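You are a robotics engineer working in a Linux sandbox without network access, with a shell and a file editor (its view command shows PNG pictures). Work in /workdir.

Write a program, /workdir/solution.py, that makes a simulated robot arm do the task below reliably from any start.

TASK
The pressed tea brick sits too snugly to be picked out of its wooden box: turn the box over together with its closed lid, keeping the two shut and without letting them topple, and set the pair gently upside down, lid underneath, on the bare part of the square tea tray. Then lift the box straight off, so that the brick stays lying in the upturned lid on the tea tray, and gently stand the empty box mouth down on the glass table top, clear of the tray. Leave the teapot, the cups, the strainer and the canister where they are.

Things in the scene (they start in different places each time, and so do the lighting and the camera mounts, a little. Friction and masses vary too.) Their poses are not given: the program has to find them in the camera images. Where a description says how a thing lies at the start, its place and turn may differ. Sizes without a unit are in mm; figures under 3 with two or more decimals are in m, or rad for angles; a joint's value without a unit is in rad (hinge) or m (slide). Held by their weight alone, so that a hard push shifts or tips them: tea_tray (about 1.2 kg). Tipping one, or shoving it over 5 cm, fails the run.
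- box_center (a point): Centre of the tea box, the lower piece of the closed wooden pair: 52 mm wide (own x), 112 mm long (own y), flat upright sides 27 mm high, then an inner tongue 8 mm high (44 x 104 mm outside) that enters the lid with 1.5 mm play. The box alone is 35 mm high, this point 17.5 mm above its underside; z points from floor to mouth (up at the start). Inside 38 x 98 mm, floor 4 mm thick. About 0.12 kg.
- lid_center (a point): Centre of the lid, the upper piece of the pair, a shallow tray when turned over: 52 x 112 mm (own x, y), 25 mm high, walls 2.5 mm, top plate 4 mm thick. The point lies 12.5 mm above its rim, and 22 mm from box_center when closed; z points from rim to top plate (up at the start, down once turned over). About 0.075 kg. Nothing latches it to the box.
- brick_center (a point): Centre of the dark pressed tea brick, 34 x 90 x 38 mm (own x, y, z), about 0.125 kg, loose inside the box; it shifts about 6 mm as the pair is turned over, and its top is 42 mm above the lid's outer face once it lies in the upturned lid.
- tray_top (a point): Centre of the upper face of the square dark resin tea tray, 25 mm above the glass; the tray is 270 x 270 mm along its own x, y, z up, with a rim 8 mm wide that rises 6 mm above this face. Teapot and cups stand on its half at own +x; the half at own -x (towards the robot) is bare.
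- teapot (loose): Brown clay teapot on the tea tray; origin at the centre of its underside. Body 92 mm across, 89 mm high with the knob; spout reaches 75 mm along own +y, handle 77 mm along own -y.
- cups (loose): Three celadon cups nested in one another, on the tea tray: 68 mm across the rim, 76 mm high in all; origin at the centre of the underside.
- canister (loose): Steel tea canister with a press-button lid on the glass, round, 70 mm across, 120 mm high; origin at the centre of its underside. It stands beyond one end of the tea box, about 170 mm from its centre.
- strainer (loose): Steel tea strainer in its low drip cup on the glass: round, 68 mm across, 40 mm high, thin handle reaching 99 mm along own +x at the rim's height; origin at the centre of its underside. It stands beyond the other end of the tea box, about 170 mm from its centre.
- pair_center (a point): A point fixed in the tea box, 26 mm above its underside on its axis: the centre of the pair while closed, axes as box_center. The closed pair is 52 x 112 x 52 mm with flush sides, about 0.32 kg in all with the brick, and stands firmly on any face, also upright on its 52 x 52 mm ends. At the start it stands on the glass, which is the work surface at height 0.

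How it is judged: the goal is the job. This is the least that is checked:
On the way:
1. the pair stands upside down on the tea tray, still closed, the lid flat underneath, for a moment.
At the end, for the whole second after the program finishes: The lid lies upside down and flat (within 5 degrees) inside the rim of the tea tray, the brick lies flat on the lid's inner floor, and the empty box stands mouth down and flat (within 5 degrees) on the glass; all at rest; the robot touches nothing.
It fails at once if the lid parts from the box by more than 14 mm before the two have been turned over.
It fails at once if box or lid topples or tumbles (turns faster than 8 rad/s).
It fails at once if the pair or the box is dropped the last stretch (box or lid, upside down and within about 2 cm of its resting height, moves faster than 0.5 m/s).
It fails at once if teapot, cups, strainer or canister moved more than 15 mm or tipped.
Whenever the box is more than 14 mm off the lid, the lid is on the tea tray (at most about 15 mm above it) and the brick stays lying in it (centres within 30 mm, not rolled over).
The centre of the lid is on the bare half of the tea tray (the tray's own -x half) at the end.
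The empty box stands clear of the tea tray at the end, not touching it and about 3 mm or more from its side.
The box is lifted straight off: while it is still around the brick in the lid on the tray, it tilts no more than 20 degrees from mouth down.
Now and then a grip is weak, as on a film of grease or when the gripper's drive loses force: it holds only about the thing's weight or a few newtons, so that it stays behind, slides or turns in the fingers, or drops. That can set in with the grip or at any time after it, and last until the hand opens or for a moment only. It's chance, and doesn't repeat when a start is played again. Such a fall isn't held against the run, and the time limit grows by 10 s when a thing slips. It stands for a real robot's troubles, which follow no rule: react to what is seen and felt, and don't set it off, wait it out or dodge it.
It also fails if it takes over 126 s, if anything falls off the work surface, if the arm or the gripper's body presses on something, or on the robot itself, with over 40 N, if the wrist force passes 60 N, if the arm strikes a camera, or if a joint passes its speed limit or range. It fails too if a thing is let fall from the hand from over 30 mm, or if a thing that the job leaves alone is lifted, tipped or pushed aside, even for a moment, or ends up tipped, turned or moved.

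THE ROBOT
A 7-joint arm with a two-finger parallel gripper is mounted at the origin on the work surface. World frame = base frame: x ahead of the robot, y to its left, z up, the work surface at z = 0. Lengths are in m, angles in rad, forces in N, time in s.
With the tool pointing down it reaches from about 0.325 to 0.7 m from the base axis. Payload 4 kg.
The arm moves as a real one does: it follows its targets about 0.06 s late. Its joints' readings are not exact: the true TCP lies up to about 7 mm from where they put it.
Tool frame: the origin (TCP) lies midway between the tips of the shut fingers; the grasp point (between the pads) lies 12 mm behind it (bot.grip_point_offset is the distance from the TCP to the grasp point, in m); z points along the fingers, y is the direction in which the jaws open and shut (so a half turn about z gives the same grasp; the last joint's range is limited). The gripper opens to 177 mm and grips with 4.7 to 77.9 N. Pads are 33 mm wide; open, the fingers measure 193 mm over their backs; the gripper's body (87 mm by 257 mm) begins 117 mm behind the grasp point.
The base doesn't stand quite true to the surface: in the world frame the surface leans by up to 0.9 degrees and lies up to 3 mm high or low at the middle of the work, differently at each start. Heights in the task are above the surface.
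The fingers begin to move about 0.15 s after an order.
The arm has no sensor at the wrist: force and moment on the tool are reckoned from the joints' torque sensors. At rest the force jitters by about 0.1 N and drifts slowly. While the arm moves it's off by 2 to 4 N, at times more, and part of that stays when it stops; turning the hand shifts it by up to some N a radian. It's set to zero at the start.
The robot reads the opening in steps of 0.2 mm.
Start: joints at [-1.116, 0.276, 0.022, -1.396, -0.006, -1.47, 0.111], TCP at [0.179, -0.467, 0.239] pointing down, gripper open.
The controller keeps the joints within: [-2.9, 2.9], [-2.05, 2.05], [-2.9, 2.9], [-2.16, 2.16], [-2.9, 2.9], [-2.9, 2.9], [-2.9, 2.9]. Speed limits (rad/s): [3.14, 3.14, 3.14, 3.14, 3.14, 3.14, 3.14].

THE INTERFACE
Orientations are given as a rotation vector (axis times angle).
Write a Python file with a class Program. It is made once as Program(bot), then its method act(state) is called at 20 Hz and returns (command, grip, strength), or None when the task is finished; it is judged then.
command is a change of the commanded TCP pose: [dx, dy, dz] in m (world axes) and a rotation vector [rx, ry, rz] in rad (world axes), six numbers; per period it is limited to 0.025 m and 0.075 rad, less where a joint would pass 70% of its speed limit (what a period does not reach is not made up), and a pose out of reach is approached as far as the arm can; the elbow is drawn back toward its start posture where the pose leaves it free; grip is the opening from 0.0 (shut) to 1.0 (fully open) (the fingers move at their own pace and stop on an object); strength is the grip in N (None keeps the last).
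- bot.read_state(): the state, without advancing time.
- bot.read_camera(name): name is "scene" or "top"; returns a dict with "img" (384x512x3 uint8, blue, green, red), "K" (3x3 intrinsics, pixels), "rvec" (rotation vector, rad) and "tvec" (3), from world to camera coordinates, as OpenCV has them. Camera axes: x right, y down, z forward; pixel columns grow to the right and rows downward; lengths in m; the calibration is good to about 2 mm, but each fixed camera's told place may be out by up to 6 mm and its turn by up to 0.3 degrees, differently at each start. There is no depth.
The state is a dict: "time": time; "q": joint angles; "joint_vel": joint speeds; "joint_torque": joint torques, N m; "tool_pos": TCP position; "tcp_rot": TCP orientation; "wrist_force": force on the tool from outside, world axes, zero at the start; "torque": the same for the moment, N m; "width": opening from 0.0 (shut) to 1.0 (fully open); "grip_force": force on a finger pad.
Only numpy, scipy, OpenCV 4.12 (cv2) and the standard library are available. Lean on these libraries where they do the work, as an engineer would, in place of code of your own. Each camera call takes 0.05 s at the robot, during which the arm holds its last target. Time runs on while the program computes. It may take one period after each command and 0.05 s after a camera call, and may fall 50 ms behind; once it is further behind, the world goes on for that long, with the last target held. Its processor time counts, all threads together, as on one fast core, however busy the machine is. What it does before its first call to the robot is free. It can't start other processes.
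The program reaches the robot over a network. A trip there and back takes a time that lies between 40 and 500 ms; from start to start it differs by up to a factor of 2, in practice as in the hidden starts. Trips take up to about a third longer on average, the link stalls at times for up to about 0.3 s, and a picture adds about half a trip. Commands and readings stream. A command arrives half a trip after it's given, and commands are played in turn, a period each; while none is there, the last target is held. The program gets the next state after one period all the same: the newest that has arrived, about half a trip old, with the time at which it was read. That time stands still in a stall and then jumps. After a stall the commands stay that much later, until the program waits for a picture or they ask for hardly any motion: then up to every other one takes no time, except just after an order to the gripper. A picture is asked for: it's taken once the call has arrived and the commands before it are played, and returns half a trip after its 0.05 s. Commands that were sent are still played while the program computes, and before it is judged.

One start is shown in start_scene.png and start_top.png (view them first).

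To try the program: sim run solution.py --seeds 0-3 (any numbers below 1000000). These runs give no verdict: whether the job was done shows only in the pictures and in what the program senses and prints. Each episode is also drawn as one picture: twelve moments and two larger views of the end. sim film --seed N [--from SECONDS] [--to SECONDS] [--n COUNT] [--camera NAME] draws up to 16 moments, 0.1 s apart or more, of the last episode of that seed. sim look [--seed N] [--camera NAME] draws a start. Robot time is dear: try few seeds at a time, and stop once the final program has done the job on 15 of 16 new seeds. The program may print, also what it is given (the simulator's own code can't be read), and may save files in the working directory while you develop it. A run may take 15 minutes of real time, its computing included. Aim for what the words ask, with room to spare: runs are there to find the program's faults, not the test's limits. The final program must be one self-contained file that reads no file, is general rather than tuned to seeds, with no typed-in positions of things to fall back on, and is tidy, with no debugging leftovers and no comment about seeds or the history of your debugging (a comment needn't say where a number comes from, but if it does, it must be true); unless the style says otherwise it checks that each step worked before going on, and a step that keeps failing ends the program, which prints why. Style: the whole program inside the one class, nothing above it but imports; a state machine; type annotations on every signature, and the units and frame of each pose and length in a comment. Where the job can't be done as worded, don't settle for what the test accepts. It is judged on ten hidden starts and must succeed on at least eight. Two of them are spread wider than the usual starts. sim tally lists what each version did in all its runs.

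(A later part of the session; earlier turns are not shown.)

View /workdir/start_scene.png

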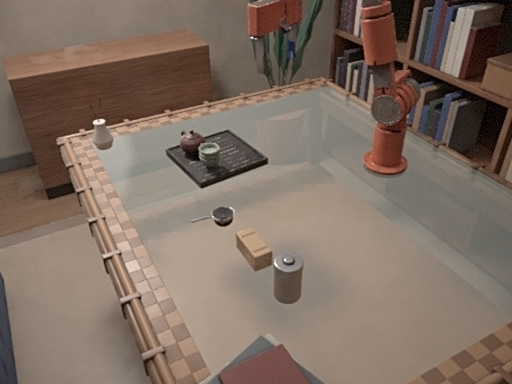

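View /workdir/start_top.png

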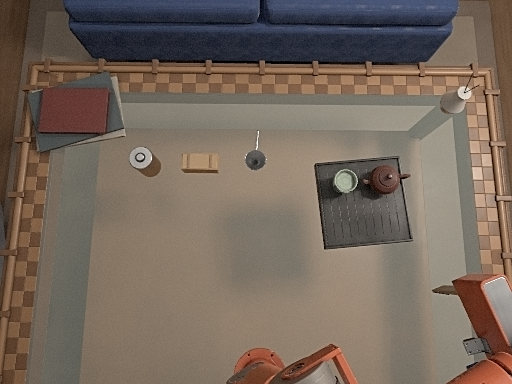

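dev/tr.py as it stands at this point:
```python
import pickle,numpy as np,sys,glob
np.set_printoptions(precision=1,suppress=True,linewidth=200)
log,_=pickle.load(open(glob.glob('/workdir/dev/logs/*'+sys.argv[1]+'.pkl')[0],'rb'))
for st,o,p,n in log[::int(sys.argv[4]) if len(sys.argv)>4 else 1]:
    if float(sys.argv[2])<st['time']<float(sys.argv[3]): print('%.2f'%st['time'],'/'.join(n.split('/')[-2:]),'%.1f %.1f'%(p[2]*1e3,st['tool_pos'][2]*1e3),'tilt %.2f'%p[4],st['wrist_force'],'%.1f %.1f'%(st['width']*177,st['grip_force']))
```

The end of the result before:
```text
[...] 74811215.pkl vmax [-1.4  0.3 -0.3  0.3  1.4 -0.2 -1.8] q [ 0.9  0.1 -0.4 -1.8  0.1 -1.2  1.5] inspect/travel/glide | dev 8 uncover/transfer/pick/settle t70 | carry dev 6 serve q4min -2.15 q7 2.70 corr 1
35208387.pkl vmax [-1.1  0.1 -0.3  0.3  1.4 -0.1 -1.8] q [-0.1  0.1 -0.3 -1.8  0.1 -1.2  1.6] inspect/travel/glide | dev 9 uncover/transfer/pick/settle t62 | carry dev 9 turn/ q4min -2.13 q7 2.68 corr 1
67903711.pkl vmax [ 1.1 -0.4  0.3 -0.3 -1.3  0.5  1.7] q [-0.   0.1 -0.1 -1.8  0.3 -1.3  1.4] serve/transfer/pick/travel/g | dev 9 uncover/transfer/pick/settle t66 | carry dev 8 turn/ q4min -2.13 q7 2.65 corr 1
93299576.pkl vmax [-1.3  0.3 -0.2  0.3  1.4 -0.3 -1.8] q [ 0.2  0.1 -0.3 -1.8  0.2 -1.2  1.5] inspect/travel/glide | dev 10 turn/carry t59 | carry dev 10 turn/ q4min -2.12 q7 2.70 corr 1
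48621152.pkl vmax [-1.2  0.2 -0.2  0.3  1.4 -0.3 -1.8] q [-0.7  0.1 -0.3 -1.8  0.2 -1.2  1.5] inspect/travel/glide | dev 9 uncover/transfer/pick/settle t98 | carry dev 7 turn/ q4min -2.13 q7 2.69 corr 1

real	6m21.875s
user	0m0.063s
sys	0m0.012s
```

```bash
cd /workdir && python3 dev/tr.py 52195489 54 60 2 | cut -c1-100; echo; python3 dev/tr.py 93299576 47.1 48.0; echo; python3 dev/tr.py 48621152 72.6 73.4; echo; python3 dev/tr.py 74811215 51.6 52.8; echo;  python3 dev/tr.py 74811215 64.5 65.1; echo; python3 dev/tr.py 67903711 45.2 45.7; python3 dev/tr.py 93299576 16.3 22 5
```

```text
54.59 try_lift/glide 6.2 2.4 tilt -0.00 [-2.2 -0.  -0. ] 112.0 1.7
54.67 try_lift/glide 10.2 2.4 tilt -0.00 [-2.1  0.1 -0.1] 112.0 1.7
54.79 try_lift/glide 12.2 2.5 tilt -0.00 [-1.7  0.3 -0.4] 112.0 1.7
54.89 try_lift/hold 12.2 3.6 tilt -0.00 [-0.4  0.6 -1. ] 112.0 1.7
55.43 touch_down/glide 9.5 12.0 tilt -0.00 [-1.7  1.2 -4.1] 111.6 40.0
55.50 touch_down/glide 3.5 12.1 tilt -0.00 [-2.   1.3 -4.1] 111.6 40.0
55.64 set_down/touch_down 3.1 12.0 tilt -0.00 [-2.3  0.9 -4.6] 111.6 40.0
55.74 set_down/touch_down 3.1 12.2 tilt -0.00 [-2.   1.5 -4. ] 111.8 15.0
55.83 set_down/touch_down 3.0 11.1 tilt -0.00 [-0.5  1.4 -1.6] 111.8 15.0
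55.94 set_down/touch_down 3.0 5.8 tilt -0.00 [0.5 0.2 0.3] 111.8 7.8
56.02 set_down/touch_down 2.9 5.2 tilt -0.00 [0.2 0.9 1.6] 111.8 6.4
56.14 set_down/touch_down 2.1 4.4 tilt -0.00 [0.2 1.1 0.4] 111.8 6.3
56.22 set_down/touch_down 1.6 4.0 tilt -0.00 [ 0.7  0.6 -0.3] 111.8 6.3
56.34 set_down/touch_down 1.1 3.4 tilt -0.00 [ 2.7  0.4 -0.4] 111.8 6.3
56.44 set_down/touch_down 0.7 3.0 tilt -0.00 [2.9 0.2 0.4] 112.0 6.3
56.53 set_down/touch_down -0.1 2.2 tilt -0.00 [1.8 1.4 1.3] 112.0 6.3
56.62 set_down/touch_down -0.6 1.7 tilt -0.00 [0.2 1.6 0.4] 112.0 6.3
56.74 set_down/touch_down -1.1 1.2 tilt -0.00 [1.3 1.  0.8] 112.0 6.3
56.83 set_down/touch_down -1.5 0.8 tilt -0.00 [1.4 1.2 1.4] 112.0 6.3
56.94 set_down/touch_down -2.3 -0.0 tilt -0.00 [1.8 0.6 0.8] 112.0 6.3
57.03 set_down/touch_down -2.9 -0.5 tilt -0.00 [0.4 0.9 0.7] 112.0 6.3
57.13 set_down/touch_down -3.4 -1.1 tilt -0.00 [0.5 1.6 1.5] 112.0 6.3
57.22 set_down/touch_down -3.7 -1.4 tilt -0.00 [0.3 1.4 1.5] 112.0 6.3
57.34 set_down/touch_down -4.6 -2.3 tilt -0.00 [ 1.4  0.7 -0.2] 112.0 6.3
57.44 set_down/touch_down -5.2 -2.9 tilt -0.00 [1.8 0.8 0.8] 112.0 6.3
57.53 set_down/touch_down -5.7 -3.4 tilt -0.00 [0.8 1.4 1.3] 112.0 6.8
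57.63 set_down/glide -3.8 -3.5 tilt -0.00 [-1.6  1.2  7.7] 112.0 8.0
57.74 release/move_jaws -2.9 -3.6 tilt -0.00 [-2.   1.2 13.2] 112.0 8.2
57.81 release/move_jaws -2.9 -3.7 tilt -0.00 [-2.2  2.6 15.8] 112.0 8.8
57.92 release/move_jaws -2.9 -3.8 tilt -0.00 [-2.4  0.5 17.5] 112.0 9.5
58.02 release/move_jaws -2.9 -3.8 tilt -0.00 [ 0.  -0.  12.3] 112.0 6.3
58.13 release/move_jaws -2.9 -3.6 tilt -0.00 [1.1 1.3 9.8] 113.6 5.5
58.24 release/hold -2.9 -3.6 tilt -0.00 [3.8 0.7 4.2] 111.8 16.1
58.33 release/hold -2.9 -3.5 tilt -0.00 [-4.3  2.3 16.1] 115.8 8.9
58.43 release/move_jaws -2.9 -2.7 tilt -0.00 [-22.7   7.3  43.3] 128.9 22.2
58.51 release/hold -2.9 -2.2 tilt -0.00 [-30.7   7.3  54.2] 135.9 26.4
58.64 release/hold -2.9 -2.2 tilt -0.00 [-29.6   7.2  52.6] 136.4 25.6
58.72 travel/glide 5.7 -2.2 tilt -0.00 [-29.2   6.8  52.3] 136.4 25.6
58.84 travel/glide 25.7 -2.2 tilt -0.00 [-29.1   6.8  52.2] 136.6 25.5
58.93 travel/glide 57.1 -2.2 tilt -0.00 [-29.2   6.9  52.1] 136.6 25.5
59.04 travel/glide 97.1 -1.9 tilt -0.00 [-27.9   5.6  43.3] 138.6 21.8
59.14 travel/glide 130.0 3.6 tilt 0.02 [-1.4 -0.7 -2.1] 163.9 0.0
59.23 travel/glide 151.4 22.1 tilt 0.07 [ 0.1  2.6 -2.5] 170.7 0.0
59.33 travel/glide 161.4 53.0 tilt 0.14 [-1.7  1.3 -1.5] 171.8 0.0
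59.43 travel/glide 162.2 92.6 tilt 0.25 [ 0.7  0.9 -0.2] 172.0 0.0
59.52 travel/glide 162.2 123.4 tilt 0.35 [0.5 1.9 2.8] 172.0 0.0
59.64 travel/glide 162.2 147.7 tilt 0.45 [-1.7  3.3  1.1] 172.0 0.0
59.73 travel/glide 162.2 158.5 tilt 0.56 [-0.5  2.9  2. ] 172.0 0.0
59.83 travel/glide 162.2 160.3 tilt 0.66 [-2.   1.3  0.8] 172.0 0.0
59.94 travel/glide 162.2 160.0 tilt 0.73 [0.9 4.3 3.8] 172.0 0.0

47.13 turn/carry 26.5 26.1 tilt 0.78 [-1.  -0.2 -2.1] 111.6 39.9
47.18 turn/carry 26.8 26.1 tilt 0.77 [-0.4  0.7 -2.3] 111.6 39.9
47.23 turn/carry 27.1 26.2 tilt 0.75 [-0.7  0.8 -2.2] 111.6 39.9
47.27 turn/carry 27.5 26.2 tilt 0.72 [-0.7  1.  -2. ] 111.6 39.9
47.32 turn/carry 28.1 26.3 tilt 0.69 [-1.   0.8 -2.3] 111.6 39.9
47.38 turn/carry 28.7 26.3 tilt 0.66 [-1.1  0.6 -2.2] 111.6 39.9
47.42 turn/carry 29.4 26.5 tilt 0.62 [-0.7  0.3  0.9] 111.6 22.5
47.46 carry/glide 29.2 26.5 tilt 0.63 [-1.2 -6.3 -2. ] 111.6 40.0
47.52 carry/glide 28.8 27.1 tilt 0.65 [ 0.4 -0.7 -1.3] 111.6 40.0
47.57 carry/glide 28.2 27.5 tilt 0.69 [ 1.3 -1.6 -0.1] 111.6 40.0
47.62 carry/glide 27.4 27.1 tilt 0.73 [ 0.2 -2.8 -2.5] 111.6 40.0
47.67 carry/glide 26.8 27.3 tilt 0.77 [-0.1 -1.7 -2.2] 111.6 40.0
47.73 carry/glide 26.5 28.3 tilt 0.78 [ 1.1 -1.7 -2.4] 111.6 40.0
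47.77 carry/glide 26.4 28.7 tilt 0.79 [ 0.5 -1.6 -0.5] 111.6 40.0
47.82 set_down/settle 26.4 29.4 tilt 0.79 [ 0.2 -2.9 -0.5] 111.6 40.0
47.87 set_down/settle 26.4 32.3 tilt 0.79 [-1.2  0.3  0.6] 111.6 40.0
47.92 set_down/settle 26.4 32.2 tilt 0.79 [ 2.8  0.6 -2. ] 111.6 40.0
47.98 set_down/settle 26.4 30.1 tilt 0.79 [-1.5  0.6 -1.4] 111.6 40.0

72.62 transfer/carry 61.4 47.0 tilt 0.00 [ 3.1  2.5 -4.8] 111.6 40.0
72.72 transfer/carry 61.4 54.1 tilt 0.00 [ 5.2  1.  -1. ] 111.6 40.0
72.77 transfer/carry 61.3 56.9 tilt 0.00 [ 3.4  2.2 -3.2] 111.6 40.0
72.82 transfer/carry 61.3 59.0 tilt 0.00 [ 3.4  3.1 -3.1] 111.6 40.0
72.87 transfer/carry 61.3 60.4 tilt 0.00 [ 3.4  2.2 -3.2] 111.6 40.0
72.92 transfer/carry 61.2 61.2 tilt 0.00 [ 5.3  3.4 -1.5] 111.6 22.5
72.97 carry/glide 61.2 61.4 tilt 0.00 [ 3.3  4.  -3.7] 111.6 40.0
73.03 carry/glide 61.2 61.5 tilt 0.00 [ 2.8  2.5 -3.6] 111.6 40.0
73.08 carry/glide 61.2 61.7 tilt 0.00 [ 3.   3.3 -2.8] 111.6 40.0
73.12 carry/glide 61.3 61.7 tilt 0.00 [ 2.6  2.1 -3. ] 111.6 40.0
73.17 carry/glide 61.3 61.8 tilt 0.00 [ 0.8  3.6 -3.3] 111.6 40.0
73.19 carry/glide 61.3 61.8 tilt 0.00 [ 4.   3.  -3.3] 111.6 40.0
73.24 carry/glide 61.3 61.8 tilt 0.00 [ 3.2  4.6 -2.5] 111.6 40.0
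73.33 carry/glide 61.4 62.2 tilt 0.00 [ 2.8  4.3 -3.8] 111.6 40.0
73.38 carry/glide 61.4 62.3 tilt 0.00 [ 2.2  4.4 -4.8] 111.6 40.0

51.62 try_lift/glide 16.1 10.3 tilt 0.30 [ 0.2 -0.8  0.3] 111.6 40.0
51.66 try_lift/glide 18.1 10.3 tilt 0.30 [ 0.3 -0.8  0.3] 111.6 40.0
51.72 try_lift/glide 19.4 10.3 tilt 0.30 [ 0.5  0.1 -1.8] 111.6 40.0
51.74 try_lift/glide 20.1 10.3 tilt 0.30 [ 0.  -0.7 -2.9] 111.6 40.0
51.81 try_lift/glide 20.1 11.1 tilt 0.30 [ 0.2  1.  -3. ] 111.6 40.0
51.86 try_lift/hold 20.1 12.8 tilt 0.30 [-1.7  1.9 -2.3] 111.6 40.0
51.91 try_lift/hold 20.1 14.9 tilt 0.30 [ 1.9  2.  -2.1] 111.6 40.0
51.97 pick/try_lift 20.1 17.4 tilt 0.30 [ 1.5  0.8 -0.5] 111.6 12.8
52.40 touch_down/glide 17.4 20.3 tilt 0.30 [ 0.4  0.9 -2.8] 111.6 40.0
52.45 touch_down/glide 14.4 20.3 tilt 0.30 [ 0.2  0.7 -2.8] 111.6 40.0
52.49 touch_down/glide 11.4 20.3 tilt 0.30 [ 0.4  0.8 -2.7] 111.6 40.0
52.53 touch_down/glide 11.1 20.3 tilt 0.30 [ 0.5  0.7 -2.6] 111.6 40.0
52.58 set_down/touch_down 11.1 20.3 tilt 0.30 [ 0.4  0.9 -2.7] 111.6 40.0
52.61 set_down/touch_down 11.0 20.3 tilt 0.30 [ 0.4  0.9 -2.8] 111.6 40.0
52.61 set_down/touch_down 11.0 20.3 tilt 0.30 [ 0.4  0.9 -2.8] 111.6 40.0
52.75 set_down/touch_down 11.0 17.5 tilt 0.30 [ 2.3  1.2 -2.5] 111.6 15.0

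64.53 set_down/settle 64.8 66.2 tilt -0.30 [ 1.8  2.2 -1.6] 111.8 39.9
64.62 set_down/settle 64.8 66.2 tilt -0.30 [ 2.1  4.6 -0.8] 111.8 39.9
64.66 set_down/settle 64.8 66.2 tilt -0.30 [ 1.1  2.5 -2.1] 111.8 39.9
64.72 set_down/settle 64.8 66.1 tilt -0.30 [ 1.9  2.8 -3. ] 111.8 39.9
64.75 set_down/settle 64.8 66.1 tilt -0.30 [ 2.9  1.6 -1.2] 111.6 22.5
64.80 set_down/settle 64.8 66.1 tilt -0.30 [ 4.9  1.6 -7.1] 111.6 40.0
64.86 set_down/settle 64.8 65.8 tilt -0.30 [ 2.4  1.6 -0.8] 111.6 40.0
64.90 set_down/settle 64.8 65.6 tilt -0.30 [ 0.1  3.4 -1.2] 111.6 40.0
64.97 set_down/settle 64.8 65.4 tilt -0.30 [ 3.2  1.2 -1. ] 111.6 40.0
65.01 touch_down/glide 62.2 65.2 tilt -0.30 [1.9 2.1 0.4] 111.6 40.0
65.07 touch_down/glide 56.8 65.1 tilt -0.30 [-0.9  2.9 -0.3] 111.6 40.0

45.21 set_down/settle 31.1 29.3 tilt -0.79 [ 1.2 -0.  -4.9] 111.6 40.0
45.27 set_down/settle 31.1 29.3 tilt -0.79 [ 1.5  1.2 -5.3] 111.6 40.0
45.32 set_down/settle 31.1 29.7 tilt -0.79 [ 2.3  2.2 -5.3] 111.6 40.0
45.37 set_down/settle 31.1 30.4 tilt -0.79 [ 1.6  0.6 -3.5] 111.6 12.7
45.40 set_down/settle 31.1 30.6 tilt -0.79 [ 2.7  0.4 -4.6] 111.6 40.0
45.41 set_down/settle 31.1 30.7 tilt -0.79 [ 1.9  0.1 -6.5] 111.6 40.0
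45.46 set_down/settle 31.1 31.0 tilt -0.79 [ 1.8  0.9 -6. ] 111.6 40.0
45.57 touch_down/glide 28.9 31.3 tilt -0.79 [ 0.9  1.6 -6.2] 111.6 40.0
45.62 touch_down/glide 26.6 31.5 tilt -0.79 [ 0.3  2.1 -5.7] 111.6 40.0
45.66 touch_down/glide 24.3 31.5 tilt -0.79 [ 1.4  1.6 -4.9] 111.6 40.0
16.35 set_down/settle 17.7 19.2 tilt 0.00 [-0.8 -3.1 -1. ] 51.8 39.9
16.61 set_down/touch_down 15.2 17.6 tilt 0.00 [-1.3 -1.9 -1.5] 51.8 39.9
16.85 set_down/touch_down 14.7 17.1 tilt 0.00 [-2.9 -1.5 -3.6] 52.0 15.0
17.11 set_down/touch_down 13.0 15.5 tilt 0.00 [-2.2 -0.9  1.5] 52.0 5.6
17.35 set_down/touch_down 11.9 14.3 tilt 0.00 [-1.7 -1.1  2.2] 52.0 5.6
17.60 set_down/touch_down 10.6 13.0 tilt 0.00 [-1.  -2.2  2.5] 52.0 5.6
17.85 set_down/touch_down 9.0 11.4 tilt 0.00 [-1.7 -2.9  2.6] 52.0 5.6
18.10 set_down/touch_down 7.9 10.4 tilt 0.00 [-1.5 -0.9  2.8] 52.0 5.6
18.35 set_down/touch_down 6.3 8.7 tilt 0.00 [-1.9 -0.3  1.9] 52.0 5.6
18.61 set_down/touch_down 5.2 7.6 tilt 0.00 [-1.4 -1.6  1.9] 52.0 5.6
18.86 set_down/touch_down 3.7 6.1 tilt 0.00 [-2.4 -2.2  2.6] 52.0 5.6
19.09 set_down/touch_down 2.7 5.1 tilt 0.00 [-1.6 -3.3  2.9] 52.0 5.6
19.35 set_down/touch_down 1.4 3.7 tilt 0.00 [-1.7 -1.6  1.1] 52.0 5.6
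19.59 set_down/touch_down 0.7 3.1 tilt 0.00 [-2.2 -1.6  1.2] 52.0 5.6
19.81 set_down/touch_down 0.1 2.5 tilt 0.00 [-1.9 -3.1  2.2] 52.0 5.6
20.07 set_down/touch_down -1.2 1.2 tilt 0.00 [-1.  -1.3  2.7] 52.0 5.6
20.36 set_down/touch_down -2.1 0.3 tilt 0.00 [-0.3 -1.9  1.2] 52.0 5.6
20.61 set_down/touch_down -3.7 -1.2 tilt 0.00 [-0.6 -2.2  1.6] 52.0 5.6
20.86 set_down/glide -3.2 -1.8 tilt 0.00 [-1.2 -1.6  6. ] 52.0 6.3
21.10 release/move_jaws -1.3 -2.0 tilt 0.00 [-2.4 -1.1 19.5] 52.1 10.4
21.35 release/move_jaws -1.3 -2.0 tilt 0.00 [-1.4 -1.8 23.9] 52.1 12.4
21.61 release/hold -1.3 -1.9 tilt 0.00 [-0.5 -2.9 13.1] 52.0 22.2
21.84 travel/glide 27.3 -1.5 tilt 0.00 [-3.2 -2.8  6.6] 70.1 2.7
```

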